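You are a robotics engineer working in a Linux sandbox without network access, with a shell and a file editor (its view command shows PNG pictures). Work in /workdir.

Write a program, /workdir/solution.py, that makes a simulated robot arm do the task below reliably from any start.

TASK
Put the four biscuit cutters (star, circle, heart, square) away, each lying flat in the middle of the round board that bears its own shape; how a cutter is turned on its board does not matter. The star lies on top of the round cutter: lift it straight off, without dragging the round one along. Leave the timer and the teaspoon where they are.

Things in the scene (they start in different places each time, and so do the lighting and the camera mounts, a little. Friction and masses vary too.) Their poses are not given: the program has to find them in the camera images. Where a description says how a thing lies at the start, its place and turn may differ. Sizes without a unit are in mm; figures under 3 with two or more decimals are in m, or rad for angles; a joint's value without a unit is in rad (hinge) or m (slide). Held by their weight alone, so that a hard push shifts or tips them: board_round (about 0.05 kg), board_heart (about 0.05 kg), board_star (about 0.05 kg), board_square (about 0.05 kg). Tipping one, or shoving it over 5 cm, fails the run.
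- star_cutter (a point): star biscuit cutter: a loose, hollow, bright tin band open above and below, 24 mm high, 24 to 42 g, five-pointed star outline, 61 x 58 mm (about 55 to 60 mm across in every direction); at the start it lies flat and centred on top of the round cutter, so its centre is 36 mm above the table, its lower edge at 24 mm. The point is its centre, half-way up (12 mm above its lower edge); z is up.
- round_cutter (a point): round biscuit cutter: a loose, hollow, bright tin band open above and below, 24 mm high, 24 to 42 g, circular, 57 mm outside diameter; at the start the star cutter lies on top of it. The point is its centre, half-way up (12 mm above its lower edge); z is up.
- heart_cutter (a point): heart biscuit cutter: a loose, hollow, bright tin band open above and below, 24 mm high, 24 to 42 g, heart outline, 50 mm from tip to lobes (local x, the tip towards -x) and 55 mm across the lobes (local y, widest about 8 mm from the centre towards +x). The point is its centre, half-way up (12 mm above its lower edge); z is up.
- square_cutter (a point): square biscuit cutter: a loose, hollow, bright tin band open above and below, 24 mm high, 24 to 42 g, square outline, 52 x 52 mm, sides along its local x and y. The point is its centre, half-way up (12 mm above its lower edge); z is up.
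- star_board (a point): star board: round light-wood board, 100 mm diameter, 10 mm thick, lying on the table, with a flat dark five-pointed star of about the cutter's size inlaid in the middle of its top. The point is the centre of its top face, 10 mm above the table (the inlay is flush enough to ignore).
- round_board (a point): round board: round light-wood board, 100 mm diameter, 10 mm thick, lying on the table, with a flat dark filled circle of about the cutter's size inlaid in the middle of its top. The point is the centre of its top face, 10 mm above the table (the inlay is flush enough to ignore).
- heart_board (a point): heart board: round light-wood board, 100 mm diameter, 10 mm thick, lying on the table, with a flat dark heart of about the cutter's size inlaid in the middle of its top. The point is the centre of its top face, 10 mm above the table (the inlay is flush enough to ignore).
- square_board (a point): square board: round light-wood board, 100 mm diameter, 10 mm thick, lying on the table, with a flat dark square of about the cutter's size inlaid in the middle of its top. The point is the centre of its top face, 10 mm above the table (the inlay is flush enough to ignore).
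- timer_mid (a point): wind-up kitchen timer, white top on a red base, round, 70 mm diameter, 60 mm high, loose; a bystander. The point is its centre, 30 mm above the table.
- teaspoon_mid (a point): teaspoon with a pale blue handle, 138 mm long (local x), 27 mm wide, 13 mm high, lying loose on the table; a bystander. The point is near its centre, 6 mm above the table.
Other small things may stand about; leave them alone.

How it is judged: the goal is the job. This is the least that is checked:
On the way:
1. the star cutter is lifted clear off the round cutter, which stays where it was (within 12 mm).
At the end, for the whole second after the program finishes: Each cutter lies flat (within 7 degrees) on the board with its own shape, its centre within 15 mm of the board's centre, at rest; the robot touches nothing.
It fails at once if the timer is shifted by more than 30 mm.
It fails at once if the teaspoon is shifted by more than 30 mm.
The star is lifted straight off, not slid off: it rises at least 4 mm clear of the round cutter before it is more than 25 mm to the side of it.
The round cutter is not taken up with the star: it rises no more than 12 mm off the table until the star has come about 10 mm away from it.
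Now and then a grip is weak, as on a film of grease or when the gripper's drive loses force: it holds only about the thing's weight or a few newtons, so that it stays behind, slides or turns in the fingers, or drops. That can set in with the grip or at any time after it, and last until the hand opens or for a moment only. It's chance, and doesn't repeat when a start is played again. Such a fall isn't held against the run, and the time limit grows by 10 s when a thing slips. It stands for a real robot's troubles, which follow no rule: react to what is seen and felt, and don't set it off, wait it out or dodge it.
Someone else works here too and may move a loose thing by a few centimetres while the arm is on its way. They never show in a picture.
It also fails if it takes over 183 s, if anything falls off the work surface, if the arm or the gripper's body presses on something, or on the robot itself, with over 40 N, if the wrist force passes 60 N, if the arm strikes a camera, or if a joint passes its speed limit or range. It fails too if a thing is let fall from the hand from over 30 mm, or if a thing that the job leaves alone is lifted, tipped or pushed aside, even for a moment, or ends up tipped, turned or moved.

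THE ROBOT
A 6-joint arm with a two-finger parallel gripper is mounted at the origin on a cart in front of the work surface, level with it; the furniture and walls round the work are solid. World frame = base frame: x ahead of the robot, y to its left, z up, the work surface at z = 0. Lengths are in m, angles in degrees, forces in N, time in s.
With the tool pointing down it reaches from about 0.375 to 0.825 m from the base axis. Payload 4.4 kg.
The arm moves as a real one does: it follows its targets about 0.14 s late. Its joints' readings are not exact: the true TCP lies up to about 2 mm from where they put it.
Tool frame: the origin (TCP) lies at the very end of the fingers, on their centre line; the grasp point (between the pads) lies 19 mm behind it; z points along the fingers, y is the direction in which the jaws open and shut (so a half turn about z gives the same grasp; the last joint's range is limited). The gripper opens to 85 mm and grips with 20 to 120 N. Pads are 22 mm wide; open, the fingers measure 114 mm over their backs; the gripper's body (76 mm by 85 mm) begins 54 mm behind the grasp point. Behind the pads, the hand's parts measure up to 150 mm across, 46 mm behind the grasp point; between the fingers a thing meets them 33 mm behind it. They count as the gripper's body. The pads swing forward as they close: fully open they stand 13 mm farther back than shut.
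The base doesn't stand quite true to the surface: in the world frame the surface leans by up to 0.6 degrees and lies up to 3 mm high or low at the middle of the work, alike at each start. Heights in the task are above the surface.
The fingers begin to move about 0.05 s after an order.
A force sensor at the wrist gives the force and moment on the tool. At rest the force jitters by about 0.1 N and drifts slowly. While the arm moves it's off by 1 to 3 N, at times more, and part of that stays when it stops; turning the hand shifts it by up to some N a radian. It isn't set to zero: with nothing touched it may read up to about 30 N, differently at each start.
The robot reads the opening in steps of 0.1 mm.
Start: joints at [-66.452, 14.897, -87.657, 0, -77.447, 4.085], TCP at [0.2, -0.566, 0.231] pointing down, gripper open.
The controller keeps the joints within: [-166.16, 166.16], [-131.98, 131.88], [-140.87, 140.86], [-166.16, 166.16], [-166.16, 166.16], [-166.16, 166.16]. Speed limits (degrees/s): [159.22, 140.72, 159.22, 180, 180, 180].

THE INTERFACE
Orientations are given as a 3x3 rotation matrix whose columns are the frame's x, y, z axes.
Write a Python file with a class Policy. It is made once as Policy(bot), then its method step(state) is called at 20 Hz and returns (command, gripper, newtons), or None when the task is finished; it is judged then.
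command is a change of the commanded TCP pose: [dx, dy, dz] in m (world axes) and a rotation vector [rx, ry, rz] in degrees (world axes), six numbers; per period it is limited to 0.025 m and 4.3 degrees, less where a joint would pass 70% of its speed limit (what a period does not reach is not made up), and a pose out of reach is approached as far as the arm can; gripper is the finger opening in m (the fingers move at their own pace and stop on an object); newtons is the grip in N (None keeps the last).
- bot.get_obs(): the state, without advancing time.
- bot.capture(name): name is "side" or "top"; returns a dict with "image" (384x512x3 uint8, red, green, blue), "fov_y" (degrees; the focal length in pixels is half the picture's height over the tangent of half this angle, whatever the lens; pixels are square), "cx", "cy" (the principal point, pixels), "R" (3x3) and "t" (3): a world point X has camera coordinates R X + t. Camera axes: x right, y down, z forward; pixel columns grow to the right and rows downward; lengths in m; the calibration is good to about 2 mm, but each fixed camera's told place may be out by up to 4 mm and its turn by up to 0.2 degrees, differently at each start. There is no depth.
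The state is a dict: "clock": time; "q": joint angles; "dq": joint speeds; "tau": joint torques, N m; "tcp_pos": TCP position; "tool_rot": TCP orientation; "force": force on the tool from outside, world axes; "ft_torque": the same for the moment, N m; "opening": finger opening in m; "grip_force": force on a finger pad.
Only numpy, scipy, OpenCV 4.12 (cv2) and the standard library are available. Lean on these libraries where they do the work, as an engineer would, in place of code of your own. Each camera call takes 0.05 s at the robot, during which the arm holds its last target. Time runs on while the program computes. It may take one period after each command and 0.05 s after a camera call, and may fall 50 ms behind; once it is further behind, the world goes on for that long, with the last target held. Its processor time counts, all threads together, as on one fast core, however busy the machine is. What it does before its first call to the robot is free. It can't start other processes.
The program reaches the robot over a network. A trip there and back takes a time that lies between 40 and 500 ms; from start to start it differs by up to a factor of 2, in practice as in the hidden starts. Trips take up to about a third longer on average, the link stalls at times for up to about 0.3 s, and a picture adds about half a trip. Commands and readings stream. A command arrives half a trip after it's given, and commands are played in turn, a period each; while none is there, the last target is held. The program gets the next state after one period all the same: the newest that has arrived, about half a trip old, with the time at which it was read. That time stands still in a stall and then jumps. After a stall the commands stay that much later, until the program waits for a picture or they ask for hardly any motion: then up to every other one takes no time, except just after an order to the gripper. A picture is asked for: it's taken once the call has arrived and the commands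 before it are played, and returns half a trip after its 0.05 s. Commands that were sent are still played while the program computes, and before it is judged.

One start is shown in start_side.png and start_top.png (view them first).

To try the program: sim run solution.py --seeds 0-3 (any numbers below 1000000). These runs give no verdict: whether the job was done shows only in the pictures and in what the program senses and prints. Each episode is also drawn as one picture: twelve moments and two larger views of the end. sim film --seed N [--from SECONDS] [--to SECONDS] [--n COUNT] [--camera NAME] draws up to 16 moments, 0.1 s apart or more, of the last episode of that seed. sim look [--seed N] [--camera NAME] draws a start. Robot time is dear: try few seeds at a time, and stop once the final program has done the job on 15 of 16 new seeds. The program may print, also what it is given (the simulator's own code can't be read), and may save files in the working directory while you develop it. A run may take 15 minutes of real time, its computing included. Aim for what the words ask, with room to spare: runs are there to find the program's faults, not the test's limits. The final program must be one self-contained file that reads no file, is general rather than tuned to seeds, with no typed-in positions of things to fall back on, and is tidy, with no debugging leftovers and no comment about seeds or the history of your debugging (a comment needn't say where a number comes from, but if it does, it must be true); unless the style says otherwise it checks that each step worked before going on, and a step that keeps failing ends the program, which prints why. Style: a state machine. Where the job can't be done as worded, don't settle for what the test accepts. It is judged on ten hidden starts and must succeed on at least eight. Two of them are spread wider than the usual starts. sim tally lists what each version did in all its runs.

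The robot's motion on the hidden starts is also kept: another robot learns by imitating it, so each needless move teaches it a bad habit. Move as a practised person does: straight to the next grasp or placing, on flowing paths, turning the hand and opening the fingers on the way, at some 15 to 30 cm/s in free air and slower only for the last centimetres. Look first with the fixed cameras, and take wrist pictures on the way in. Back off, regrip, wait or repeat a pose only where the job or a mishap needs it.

View /workdir/start_side.png

View /workdir/start_top.png

```bash
cd /workdir; ls -la; sim --help; nproc; python3 -c "import cv2,scipy,numpy;print(cv2.__version__,scipy.__version__,numpy.__version__)"; python3 -c "import matplotlib"
```

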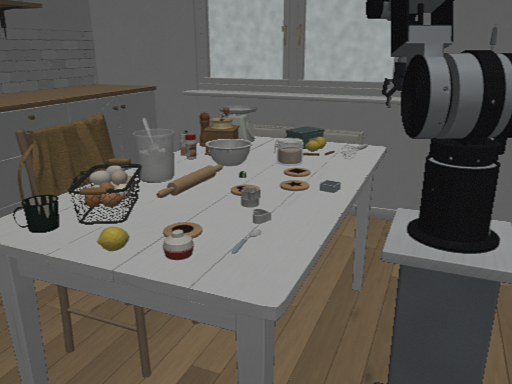

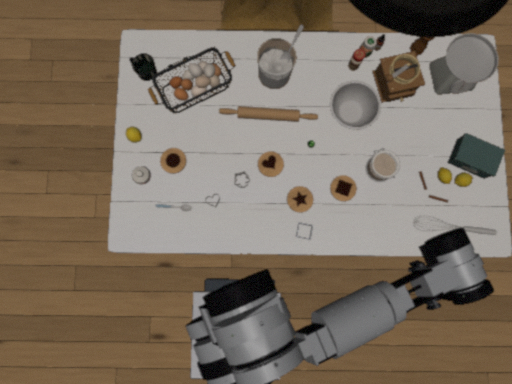

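```text
total 564
drwxr-xr-x  3 agent agent   4096 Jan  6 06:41 .
drwxr-xr-x 23 root  root    4096 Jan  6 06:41 ..
drwxr-xr-x  2 agent agent   4096 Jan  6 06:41 pics
-rw-r--r--  1 agent agent 258701 Jan  1  1970 start_side.png
-rw-r--r--  1 agent agent 300709 Jan  1  1970 start_top.png
usage: sim [-h] {run,look,film,tally} ...

positional arguments:
  {run,look,film,tally}

options:
  -h, --help            show this help message and exit
4
4.12.0 1.16.1 2.3.5
Traceback (most recent call last):
  File "<string>", line 1, in <module>
    import matplotlib
ModuleNotFoundError: No module named 'matplotlib'
```

```bash
cd /workdir; for c in run look film tally; do sim $c --help; done; ls pics; python3 -c "
import cv2
a=cv2.imread('start_top.png');b=cv2.imread('start_side.png')
cv2.imwrite('pics/zt.png',cv2.resize(a[120:260,110:390],None,fx=5,fy=5,interpolation=cv2.INTER_CUBIC))
cv2.imwrite('pics/zs.png',cv2.resize(b[150:270,140:360],None,fx=6,fy=6,interpolation=cv2.INTER_CUBIC))"
```

View /workdir/pics/zt.png

View /workdir/pics/zs.png

```text
usage: sim run [-h] [--seeds SEEDS] [--film] program

positional arguments:
  program

options:
  -h, --help     show this help message and exit
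  --seeds SEEDS
  --film
usage: sim look [-h] [--seed SEED] [--camera CAMERA]

options:
  -h, --help       show this help message and exit
  --seed SEED
  --camera CAMERA
usage: sim film [-h] [--seed SEED] [--from START] [--to STOP] [--n N]
                [--camera CAMERA]

options:
  -h, --help       show this help message and exit
  --seed SEED
  --from START
  --to STOP
  --n N
  --camera CAMERA
usage: sim tally [-h] [program]

positional arguments:
  program

options:
  -h, --help  show this help message and exit
```

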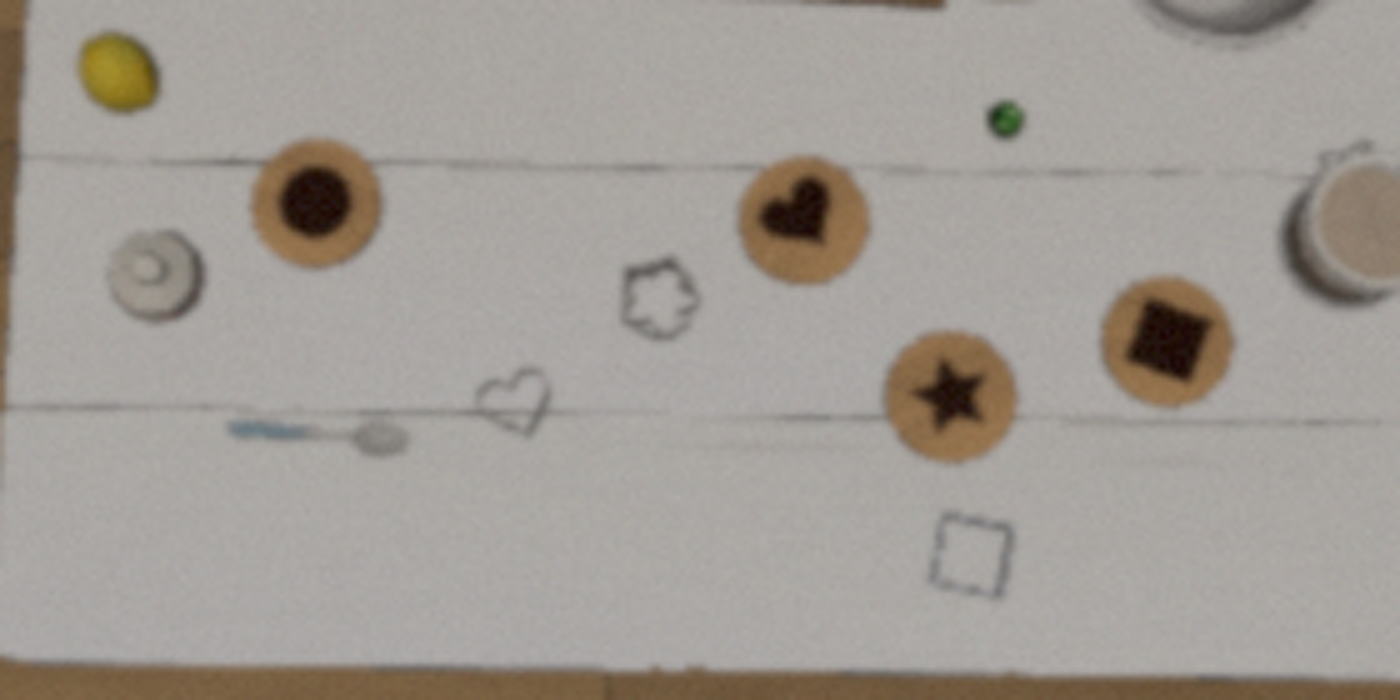

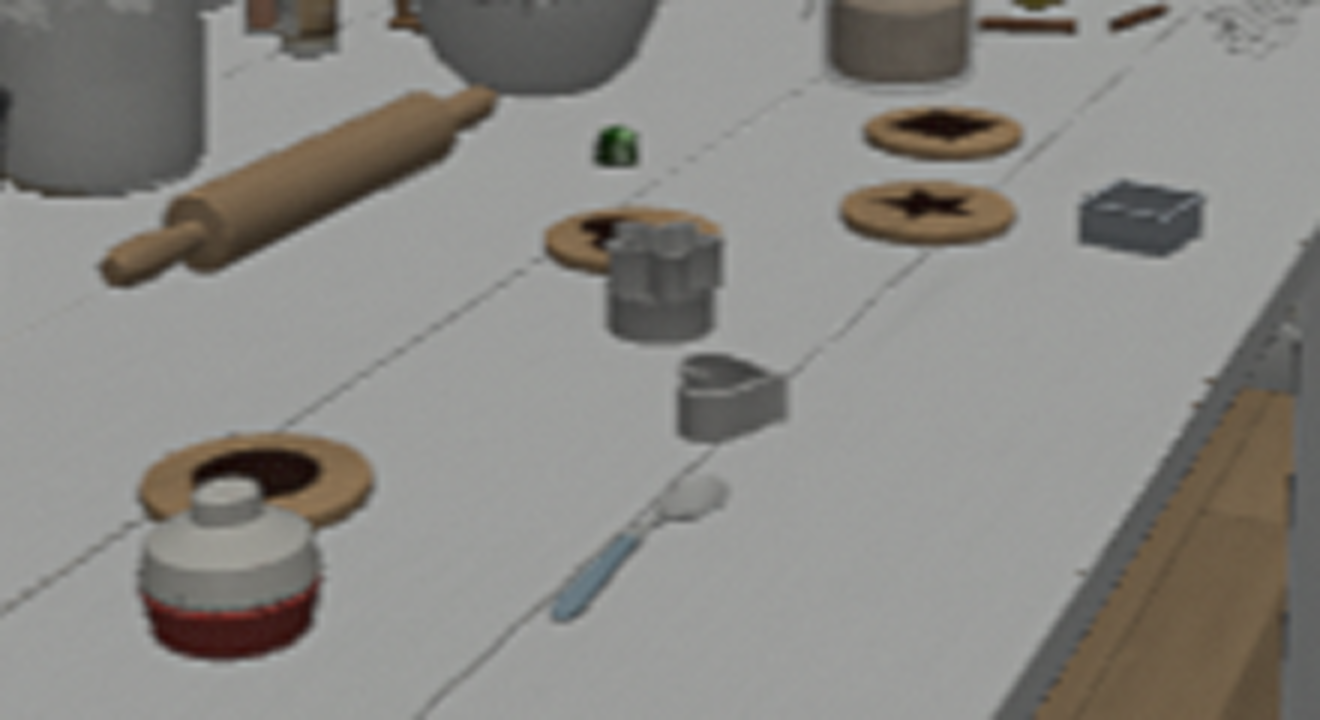

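```bash
cd /workdir; mkdir -p data; cat > probe.py <<'E'
import numpy as np, pickle, time, os
class Policy:
    def __init__(s,bot):
        s.bot=bot; s.n=0
    def step(s,st):
        if s.n==0:
            print(st)
            d={'st':st}
            for k in ('top','side','top'):
                d[k+('2' if k in d else '')]=s.bot.capture(k); print(s.bot.get_obs()['clock'])
            for k in('top','side'): print({a:b for a,b in d[k].items() if a!='image'})
            i=len([f for f in os.listdir('data') if f.startswith('p')])
            pickle.dump(d,open('data/p%02d_%d.pkl'%(i,abs(int(d['top']['t'][0]*1e6))),'wb'))
        s.n+=1
        if s.n>2: return None
        return [0]*6,0.085,None
E
time sim run probe.py --seeds 0-1; ls data pics
```

```text
seed 0: ran (2.1 s)
  peaks (forces smoothed over 0.04 s; joint_speed as a share of its limit): {'wrist_N': 0.04, 'joint_speed': 0.0}
  printed:
    {'clock': 0.0, 'q': array([-6.64530191e+01,  1.49253667e+01, -8.76857800e+01,  4.86874377e-03,
           -7.74466627e+01,  4.08194150e+00]), 'dq': array([ 0.09101269, -0.06017217, -0.20558435, -0.10448026, -0.18836147,
           -0.00101356]), 'tau': array([ 2.23277463e-01, -5.66640866e+01,  3.59647714e+01, -1.32339886e+00,
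           -1.62749107e-02,  9.18752466e-03]), 'tcp_pos': array([ 0.19985559, -0.56541522,  0.23074806]), 'tool_rot': array([[ 3.33308285e-01, -9.42817841e-01, -3.27044221e-04],
           [-9.42817354e-01, -3.33308445e-01,  9.58086348e-04],
           [-1.01230750e-03, -1.09951497e-05, -9.99999488e-01]]), 'force': array([ 2.9652441 ,  5.44012058, -9.09567484]), 'ft_torque': array([ 0.18118549, -0.01399322,  0.05121243]), 'grip_force': 0.0, 'opening': 0.0854}
    0.1583
    0.375
    0.5917
    {'fov_y': 45.864727436630304, 'cx': 249.76644649230846, 'cy': 184.6228072584392, 'R': array([[ 0.00404245, -0.9999688 ,  0.00678598],
           [-0.98788087, -0.00504634, -0.15513195],
           [ 0.15516135, -0.00607663, -0.98787045]]), 't': array([-0.01507685,  0.53790883,  1.63969344])}
    {'fov_y': 47.08202347668751, 'cx': 256.0741733045775, 'cy': 187.49845665839192, 'R': array([[-0.9317422 , -0.36287382, -0.01338161],
           [-0.09236634,  0.27248426, -0.95771644],
           [ 0.35117651, -0.89110881, -0.28740241]]), 't': array([0.46797368, 0.11527111, 1.13472664])}
seed 1: ran (2.08 s)
  peaks (forces smoothed over 0.04 s; joint_speed as a share of its limit): {'wrist_N': 0.03, 'joint_speed': 0.0}
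  printed:
    {'clock': 0.0, 'q': array([-6.64515049e+01,  1.49267543e+01, -8.76878916e+01,  3.36159128e-03,
           -7.74462350e+01,  4.08594646e+00]), 'dq': array([-0.04210674,  0.03366774, -0.17719227, -0.03237454,  0.18206836,
            0.16695259]), 'tau': array([ 2.28273097e-01, -5.66942952e+01,  3.59761732e+01, -1.31997771e+00,
            9.18172843e-03,  2.14254617e-02]), 'tcp_pos': array([ 0.19985504, -0.56539784,  0.23071673]), 'tool_rot': array([[ 3.33272666e-01, -9.42830415e-01, -3.72025098e-04],
           [-9.42829888e-01, -3.33272873e-01,  9.96963195e-04],
           [-1.06395310e-03,  1.84957998e-05, -9.99999434e-01]]), 'force': array([ 0.73854711, -5.37094518, -2.35042668]), 'ft_torque': array([0.01662881, 0.00115652, 0.01029095]), 'grip_force': 0.0, 'opening': 0.0854}
    0.1583
    0.3667
    0.575
    {'fov_y': 45.864727436630304, 'cx': 249.76644649230846, 'cy': 184.6228072584392, 'R': array([[-0.01921882, -0.99978342,  0.00798475],
           [-0.99055984,  0.01795615, -0.13589988],
           [ 0.13572707, -0.0105212 , -0.9906904 ]]), 't': array([-0.02206508,  0.50799437,  1.64662912])}
    {'fov_y': 47.08202347668751, 'cx': 256.0741733045775, 'cy': 187.49845665839192, 'R': array([[-0.93773049, -0.3473042 , -0.00642869],
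           [-0.10169829,  0.29219017, -0.95093762],
           [ 0.33214303, -0.89106942, -0.30931587]]), 't': array([0.46571858, 0.11210415, 1.15130183])}
seed 0 drawn, picture: /workdir/pics/film_2_0.png
seed 1 drawn, picture: /workdir/pics/film_2_1.png
2 run
data:
p00_15076.pkl
p01_22065.pkl

pics:
film_2_0.png
film_2_1.png
zs.png
zt.png

real	0m9.922s
user	0m0.016s
sys	0m0.008s
```

```bash
cd /workdir; sim run probe.py --seeds 2-15 | grep -E "^seed.*ran|^    0\.[0-9]*$" | tr '\n' ' '; ls data; cat > v.py <<'E'
import pickle,glob,cv2,numpy as np
fs=sorted(glob.glob('data/p*.pkl'))
D=[pickle.load(open(f,'rb')) for f in fs]
for k in range(2):
  T=[cv2.resize(d['top']['image'][20:290,70:460,::-1],None,fx=1.3,fy=1.3,interpolation=cv2.INTER_CUBIC) for d in D[8*k:8*k+8]]
  T.append(T[0]*0)
  cv2.imwrite('pics/tops%d.png'%k,np.vstack([np.hstack(T[i:i+3]) for i in (0,3,6)]))
S=[d['side']['image'][110:330,20:420,::-1] for d in D]
cv2.imwrite('pics/sides.png',np.vstack([np.hstack(S[i:i+4]) for i in (0,4,8,12)]))
E
python3 v.py
```

View /workdir/pics/tops0.png

View /workdir/pics/tops1.png

View /workdir/pics/sides.png

View /workdir/pics/film_2_0.png

```text
seed 2: ran (2.02 s)     0.1417     0.3333     0.5333 seed 3: ran (2.02 s)     0.1417     0.3333     0.525 seed 4: ran (1.92 s)     0.1167     0.2833     0.4417 seed 5: ran (1.89 s)     0.1167     0.2667     0.425 seed 6: ran (1.85 s)     0.1083     0.25     0.3917 seed 7: ran (2.07 s)     0.15     0.3583     0.5583 seed 8: ran (1.95 s)     0.15     0.3083     0.4667 seed 9: ran (1.87 s)     0.1083     0.2583     0.4083 seed 10: ran (1.94 s)     0.1333     0.3     0.4667 seed 11: ran (1.83 s)     0.1083     0.25     0.3667 seed 12: ran (1.95 s)     0.1333     0.3083     0.475 seed 13: ran (1.93 s)     0.125     0.3     0.4583 seed 14: ran (2.02 s)     0.15     0.3333     0.5167 seed 15: ran (1.89 s)     0.125     0.2667     0.425 p00_15076.pkl
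p01_22065.pkl
p02_18273.pkl
p03_16097.pkl
p04_9623.pkl
p05_18168.pkl
p06_45874.pkl
p07_41912.pkl
p08_16969.pkl
p09_22657.pkl
p10_28424.pkl
p11_45538.pkl
p12_30504.pkl
p13_8166.pkl
p14_9152.pkl
p15_15043.pkl
```

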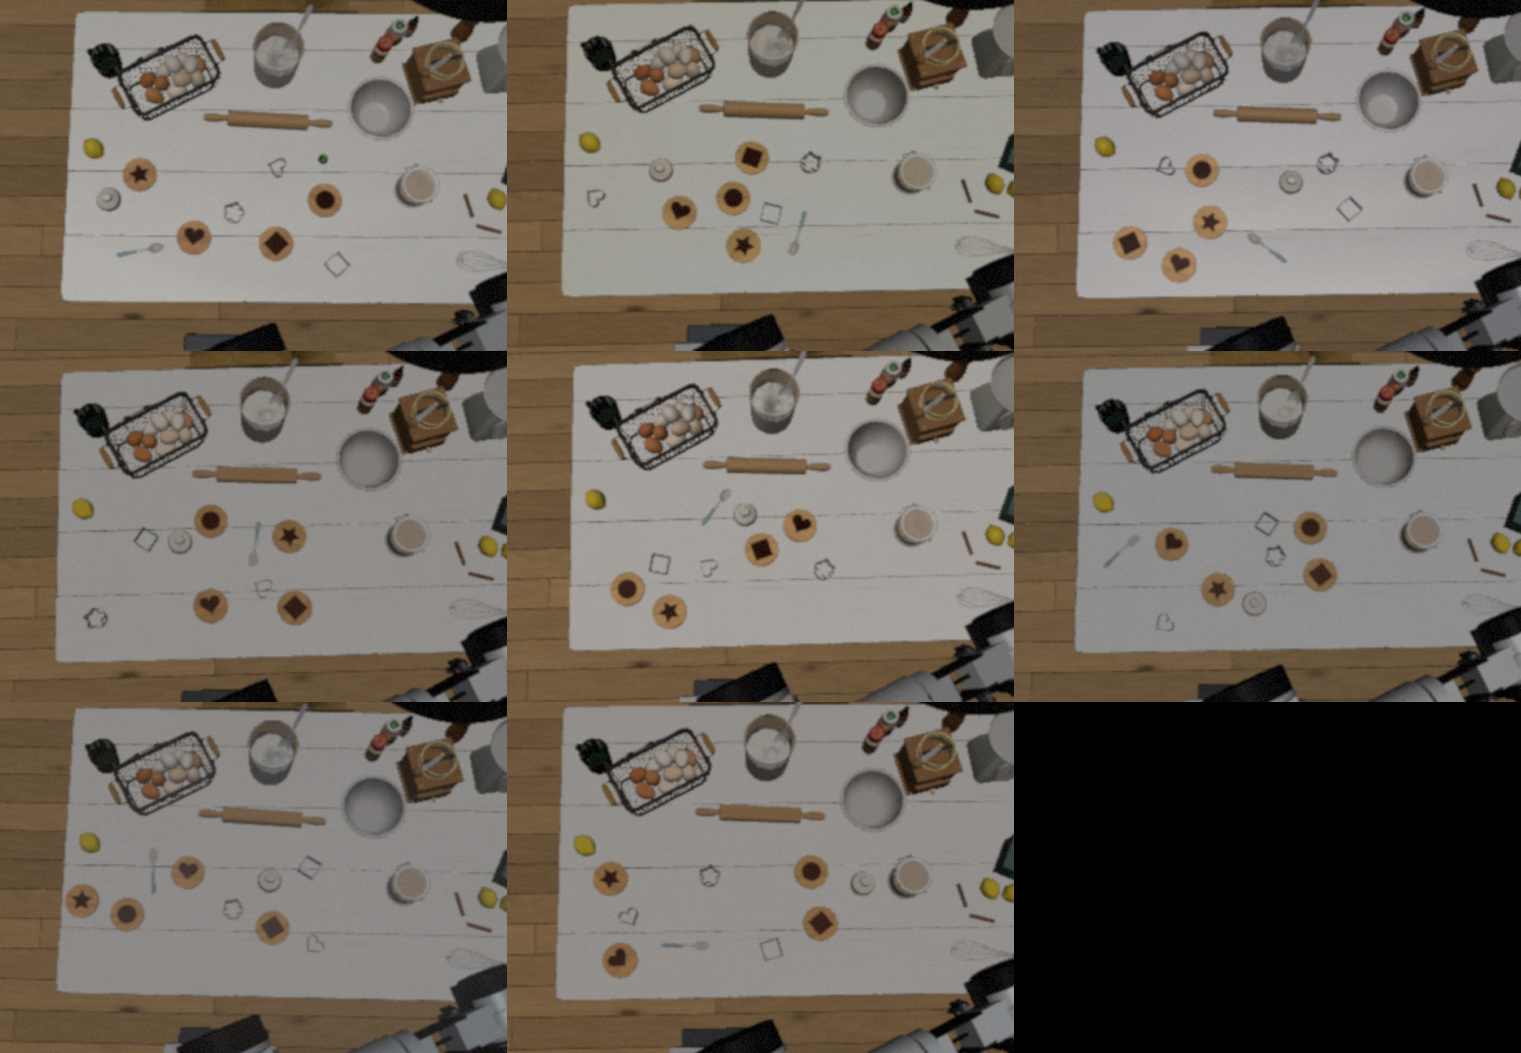

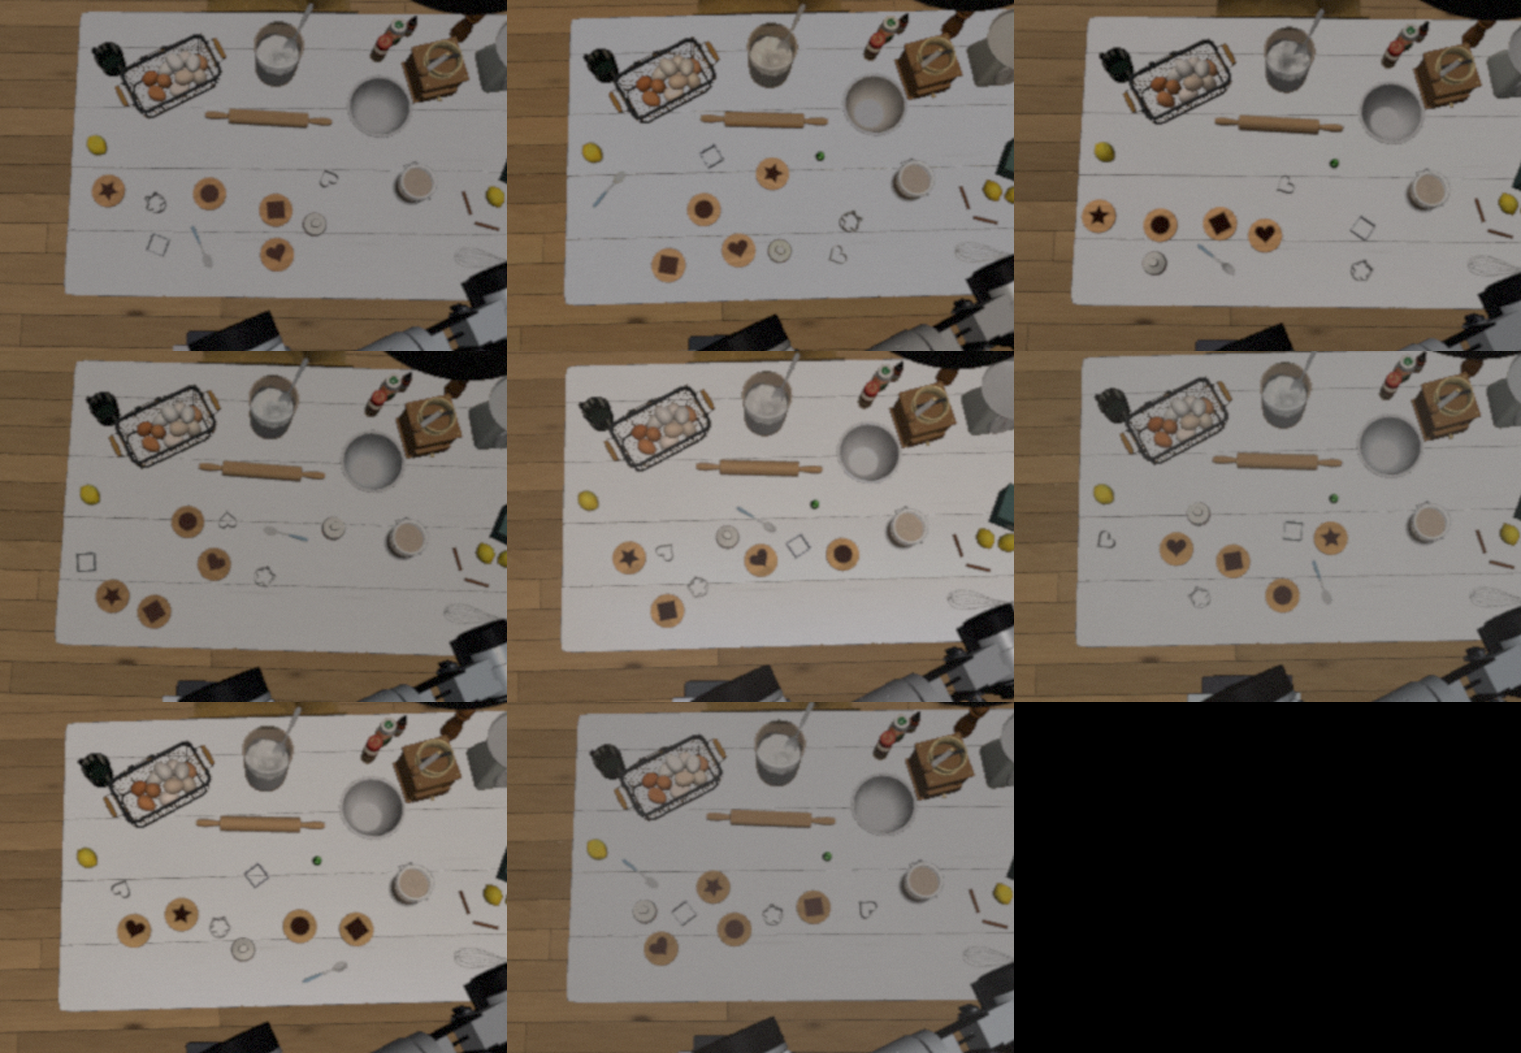

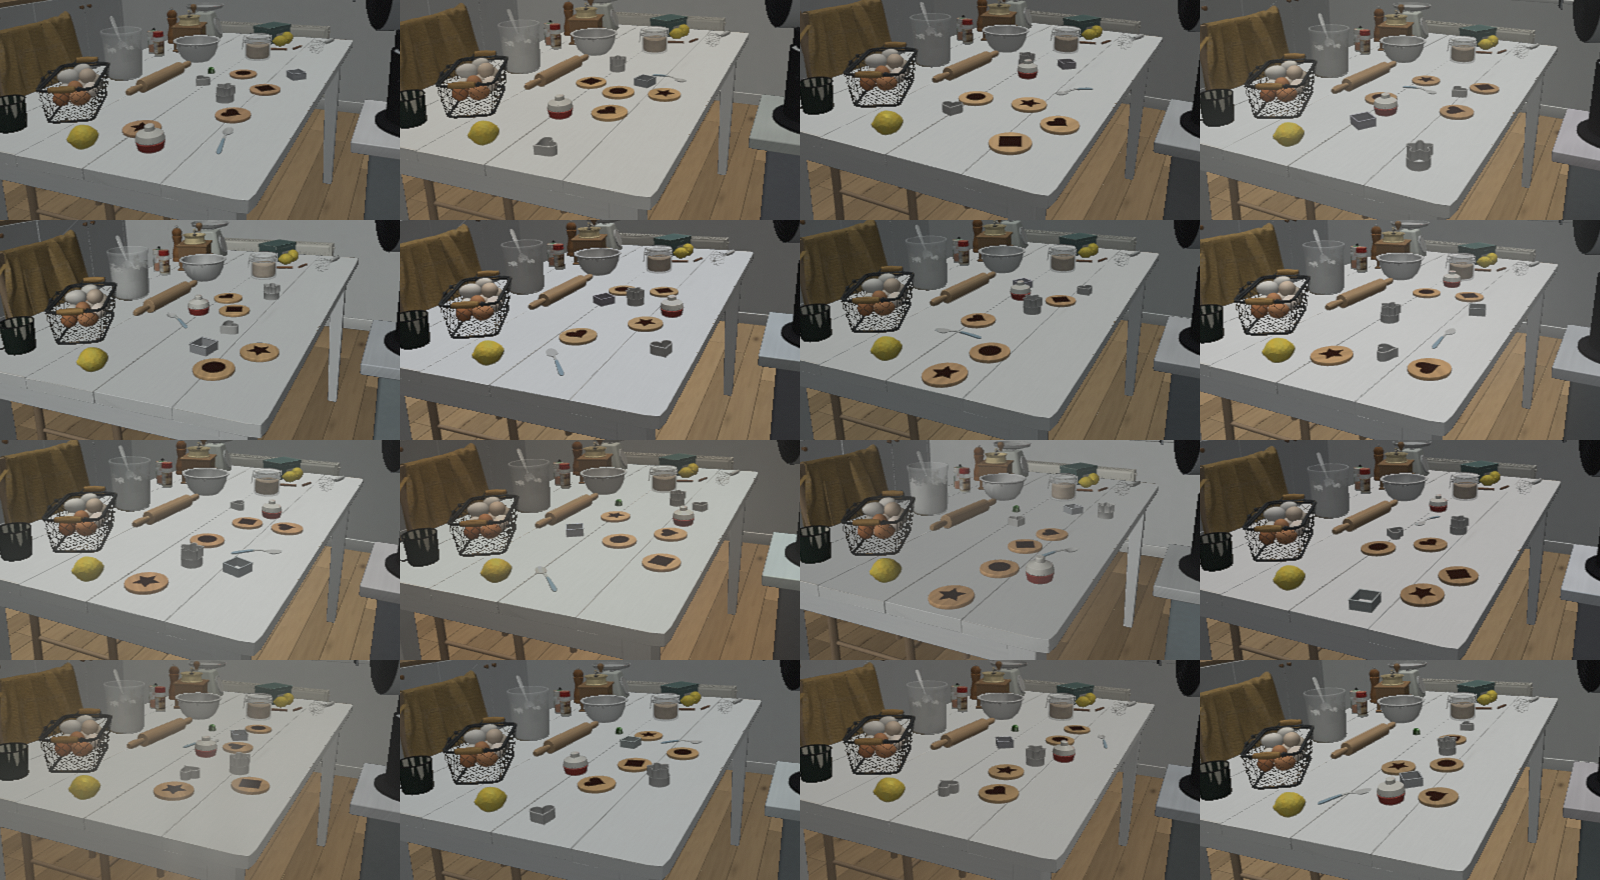

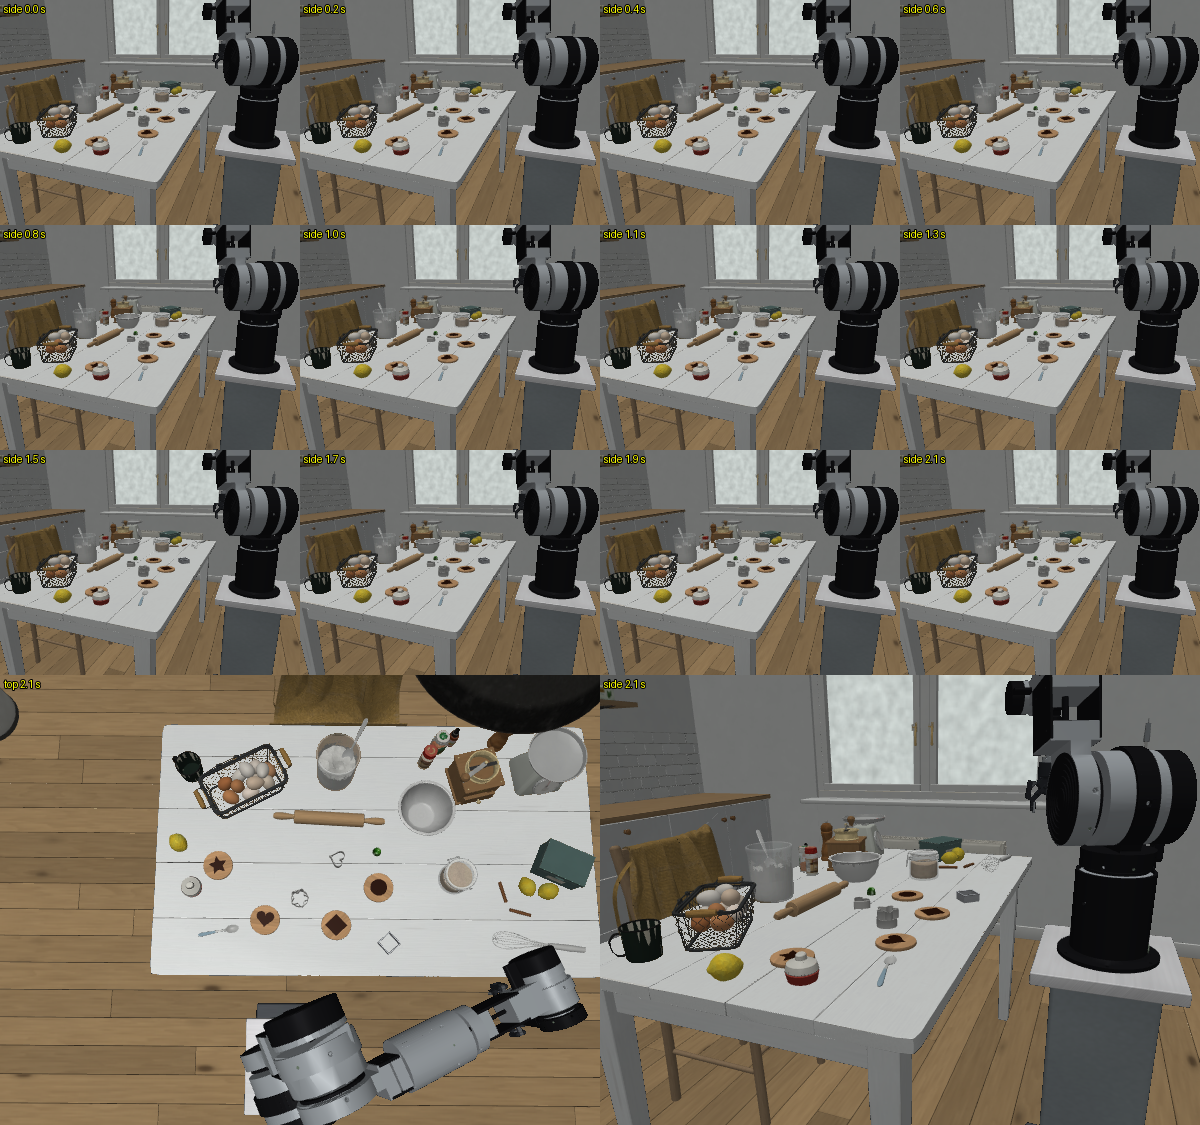

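```bash
cd /workdir; cat > common.py <<'E'
import pickle,glob,cv2,numpy as np
D=[pickle.load(open(f,'rb')) for f in sorted(glob.glob('data/p*.pkl'))]
def proj(c,X):
    f=192/np.tan(np.radians(c['fov_y']/2)); P=X@c['R'].T+c['t']
    return np.stack([f*P[...,0]/P[...,2]+c['cx'],f*P[...,1]/P[...,2]+c['cy']],-1)
def rect(c,z=0,res=.002,x=(.25,1.15),y=(-.7,.6),img=None):
    xs=np.arange(x[1],x[0],-res); ys=np.arange(y[1],y[0],-res)
    X,Y=np.meshgrid(xs,ys,indexing='ij'); uv=proj(c,np.stack([X,Y,X*0+z],-1)).astype('f4')
    return cv2.remap(c['image'] if img is None else img,uv[...,0],uv[...,1],cv2.INTER_CUBIC)
E
cat > v.py <<'E'
from common import *
for d in D[:3]:
  for k in('top','side'): print(k,-d[k]['R'].T@d[k]['t'])
Rs=[rect(d['top']) for d in D]
g=[cv2.cvtColor(r,cv2.COLOR_RGB2GRAY).astype('f4') for r in Rs]
m=np.median(Rs,0).astype('u1'); mg=cv2.cvtColor(m,cv2.COLOR_RGB2GRAY).astype('f4')
for a in g:
    W=np.eye(2,3,dtype='f4'); cc,W=cv2.findTransformECC(mg,a,W,cv2.MOTION_EUCLIDEAN)
    p=np.array([250,310,1]);print(np.round((W@p-p[:2])*2,1),round(np.degrees(W[1,0]),2),round(cc,3))
n=(D[0]['top']['image'].astype(float)-D[0]['top2']['image'])[130:250,120:400];print('noise',n.std()/1.414,n.mean())
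cv2.imwrite('pics/a.png',cv2.resize(m[...,::-1],None,fx=2,fy=2))
cv2.imwrite('pics/b.png',np.vstack([rect(D[i]['top'],0.012,.0006,(.33,.73),(-.4,.52))[...,::-1] for i in (3,6)]))
E
python3 v.py
```

View /workdir/pics/a.png

View /workdir/pics/b.png

```text
top [ 0.27703373 -0.0023981   1.70335385]
side [0.04818866 1.14957074 0.44278245]
top [ 0.27928261 -0.01385741  1.70051222]
side [0.06572244 1.15488014 0.46571394]
top [ 0.27929124 -0.02087083  1.72251935]
side [0.04785176 1.14520303 0.4568464 ]
[ 1.3 -3. ] 0.16 0.919
[-4.8  3.7] 0.06 0.929
[4.7 1.2] -0.02 0.94
[-2.6  4.7] 0.21 0.913
[-1.3 -4.7] 0.1 0.928
[ 0.9 -0.1] 0.14 0.929
[0.6 0.1] -0.14 0.942
[2.1 1.5] -0.17 0.921
[ 0.2 -5.7] 0.07 0.928
[4.3 0.7] -0.01 0.943
[2.3 6.9] -0.02 0.922
[-3.3  0. ] 0.18 0.921
[-2.6 -0. ] 0.13 0.937
[-2.5 -9.1] 0.07 0.935
[-3.6  2. ] -0.17 0.922
[-2.5 -0.6] -0.04 0.929
noise 1.5718476848961003 0.011031746031746031
```

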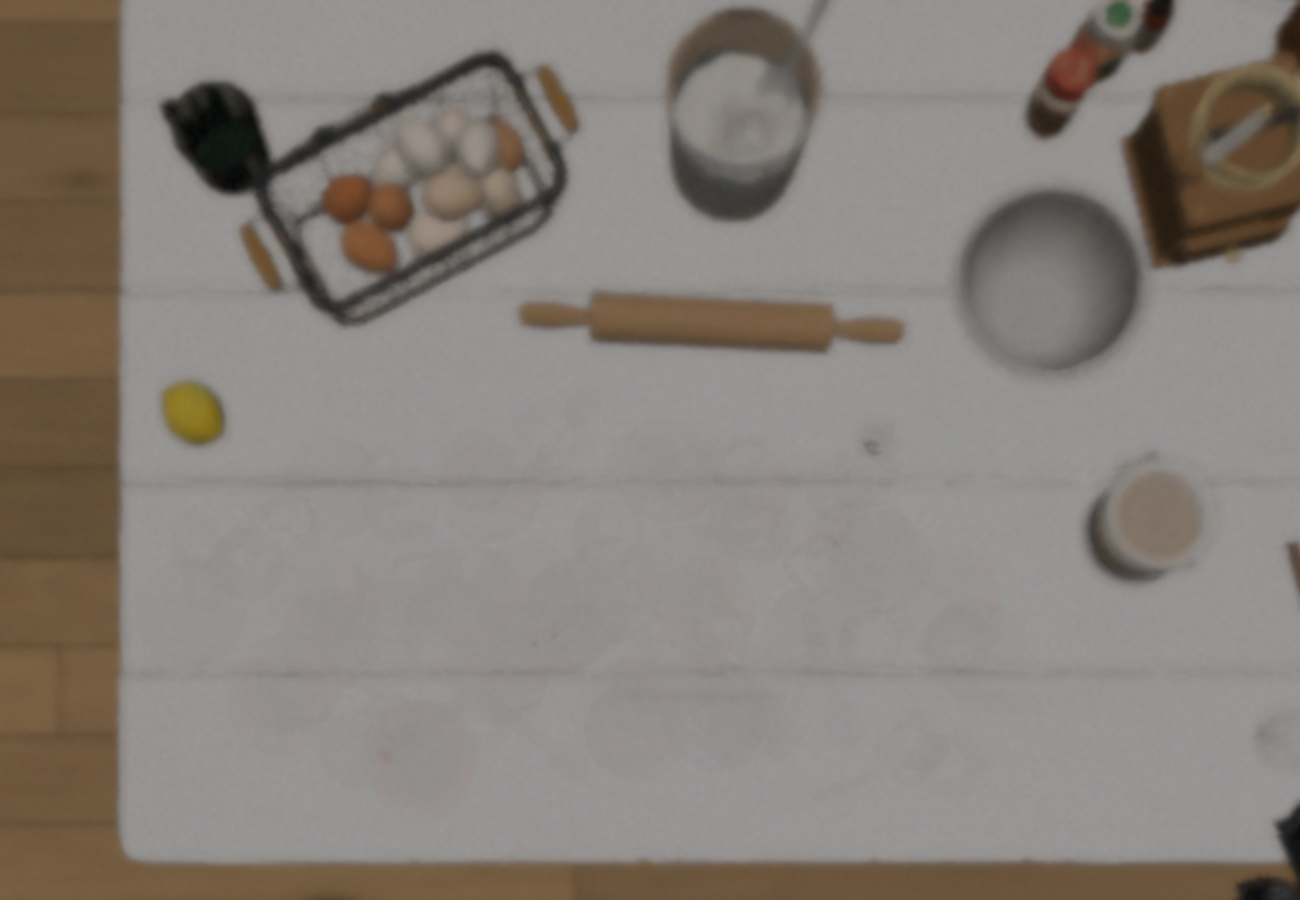

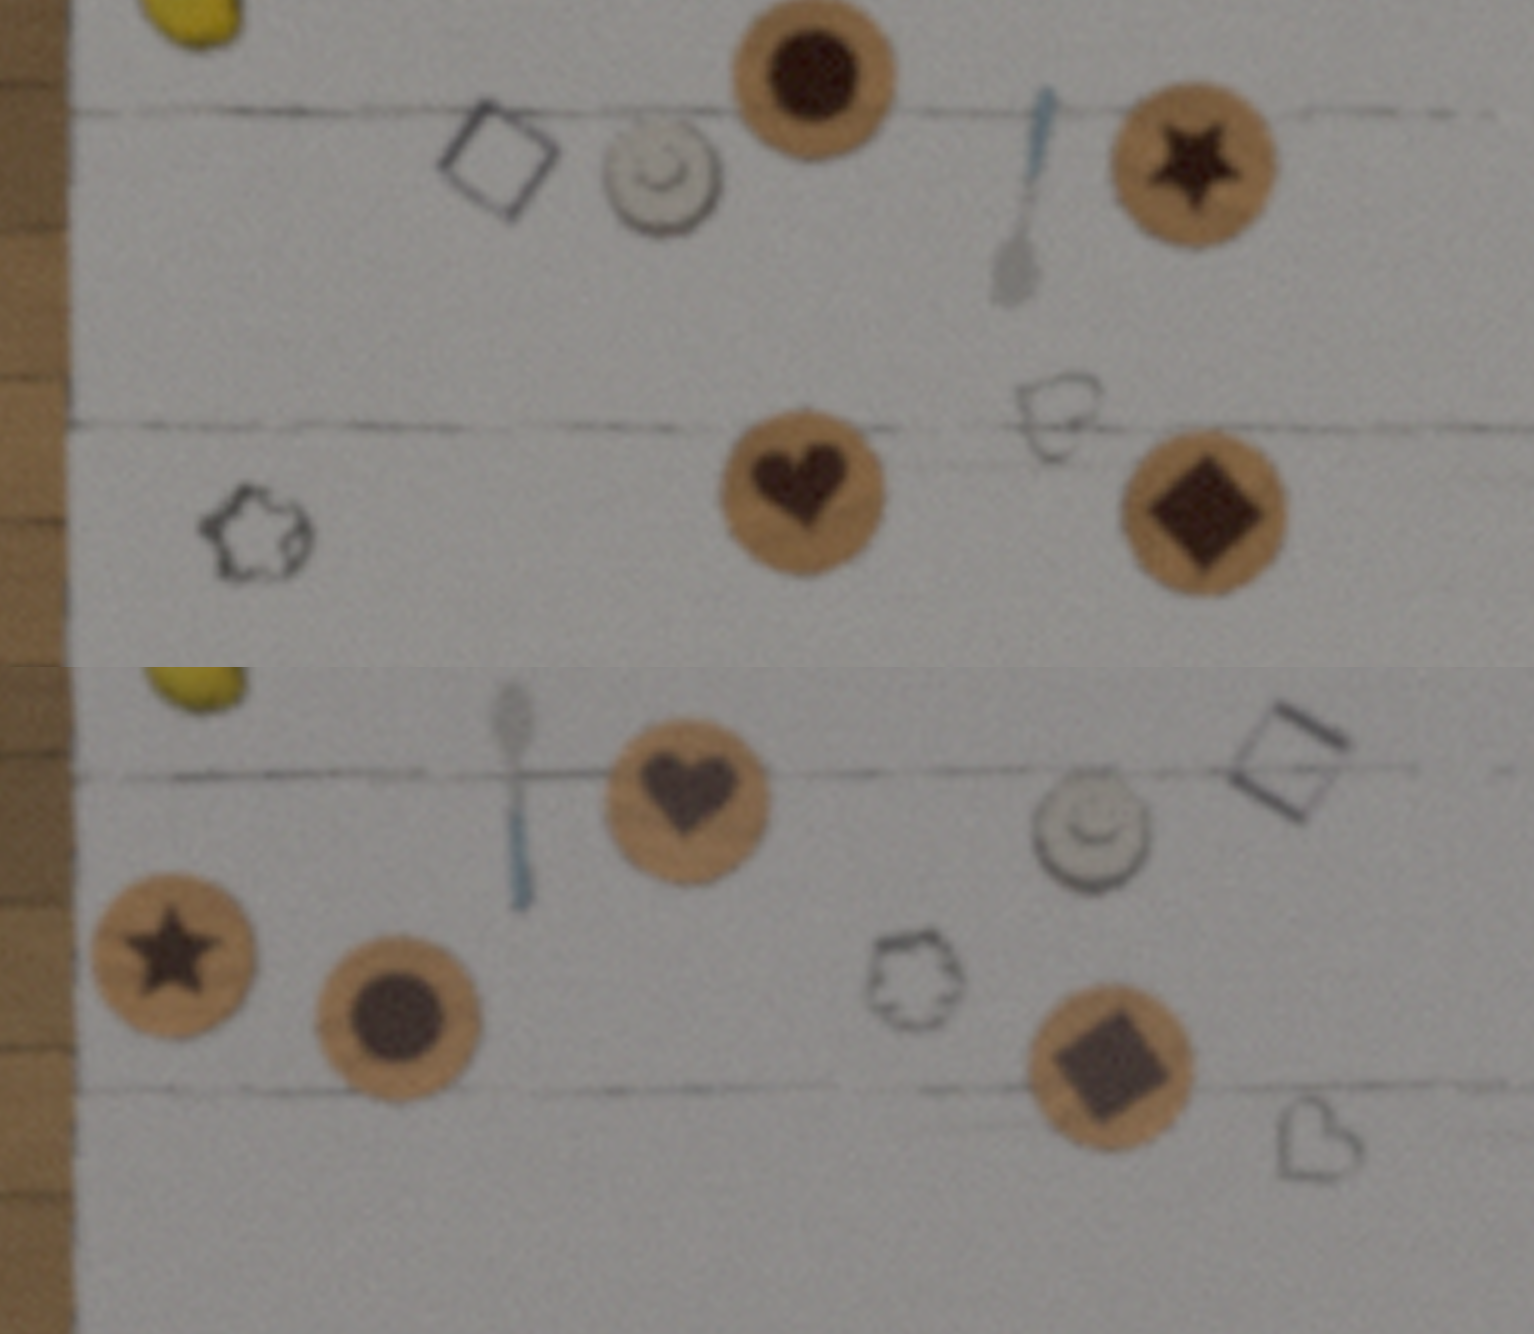

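```bash
cd /workdir; cat > v.py <<'E'
from common import *
T=[rect(d['top'],0,.001,(-.2,.25),(0,.25))[...,::-1] for d in D[:12]]
cv2.imwrite('pics/a.png',np.vstack([np.hstack(T[:6]),np.hstack(T[6:])]))
r=rect(D[0]['top'],0,.001,(.25,.85),(-.6,.6))[...,::-1].copy()
for x in np.arange(.3,.85,.1):
  for y in np.arange(-.5,.6,.1):
    p=(int((.6-y)*1000),int((.85-x)*1000));cv2.circle(r,p,2,(0,0,255),-1);cv2.putText(r,'%.1f,%.1f'%(x,y),p,0,.35,(255,0,0))
cv2.imwrite('pics/b.png',r)
E
python3 v.py
```

View /workdir/pics/a.png

View /workdir/pics/b.png

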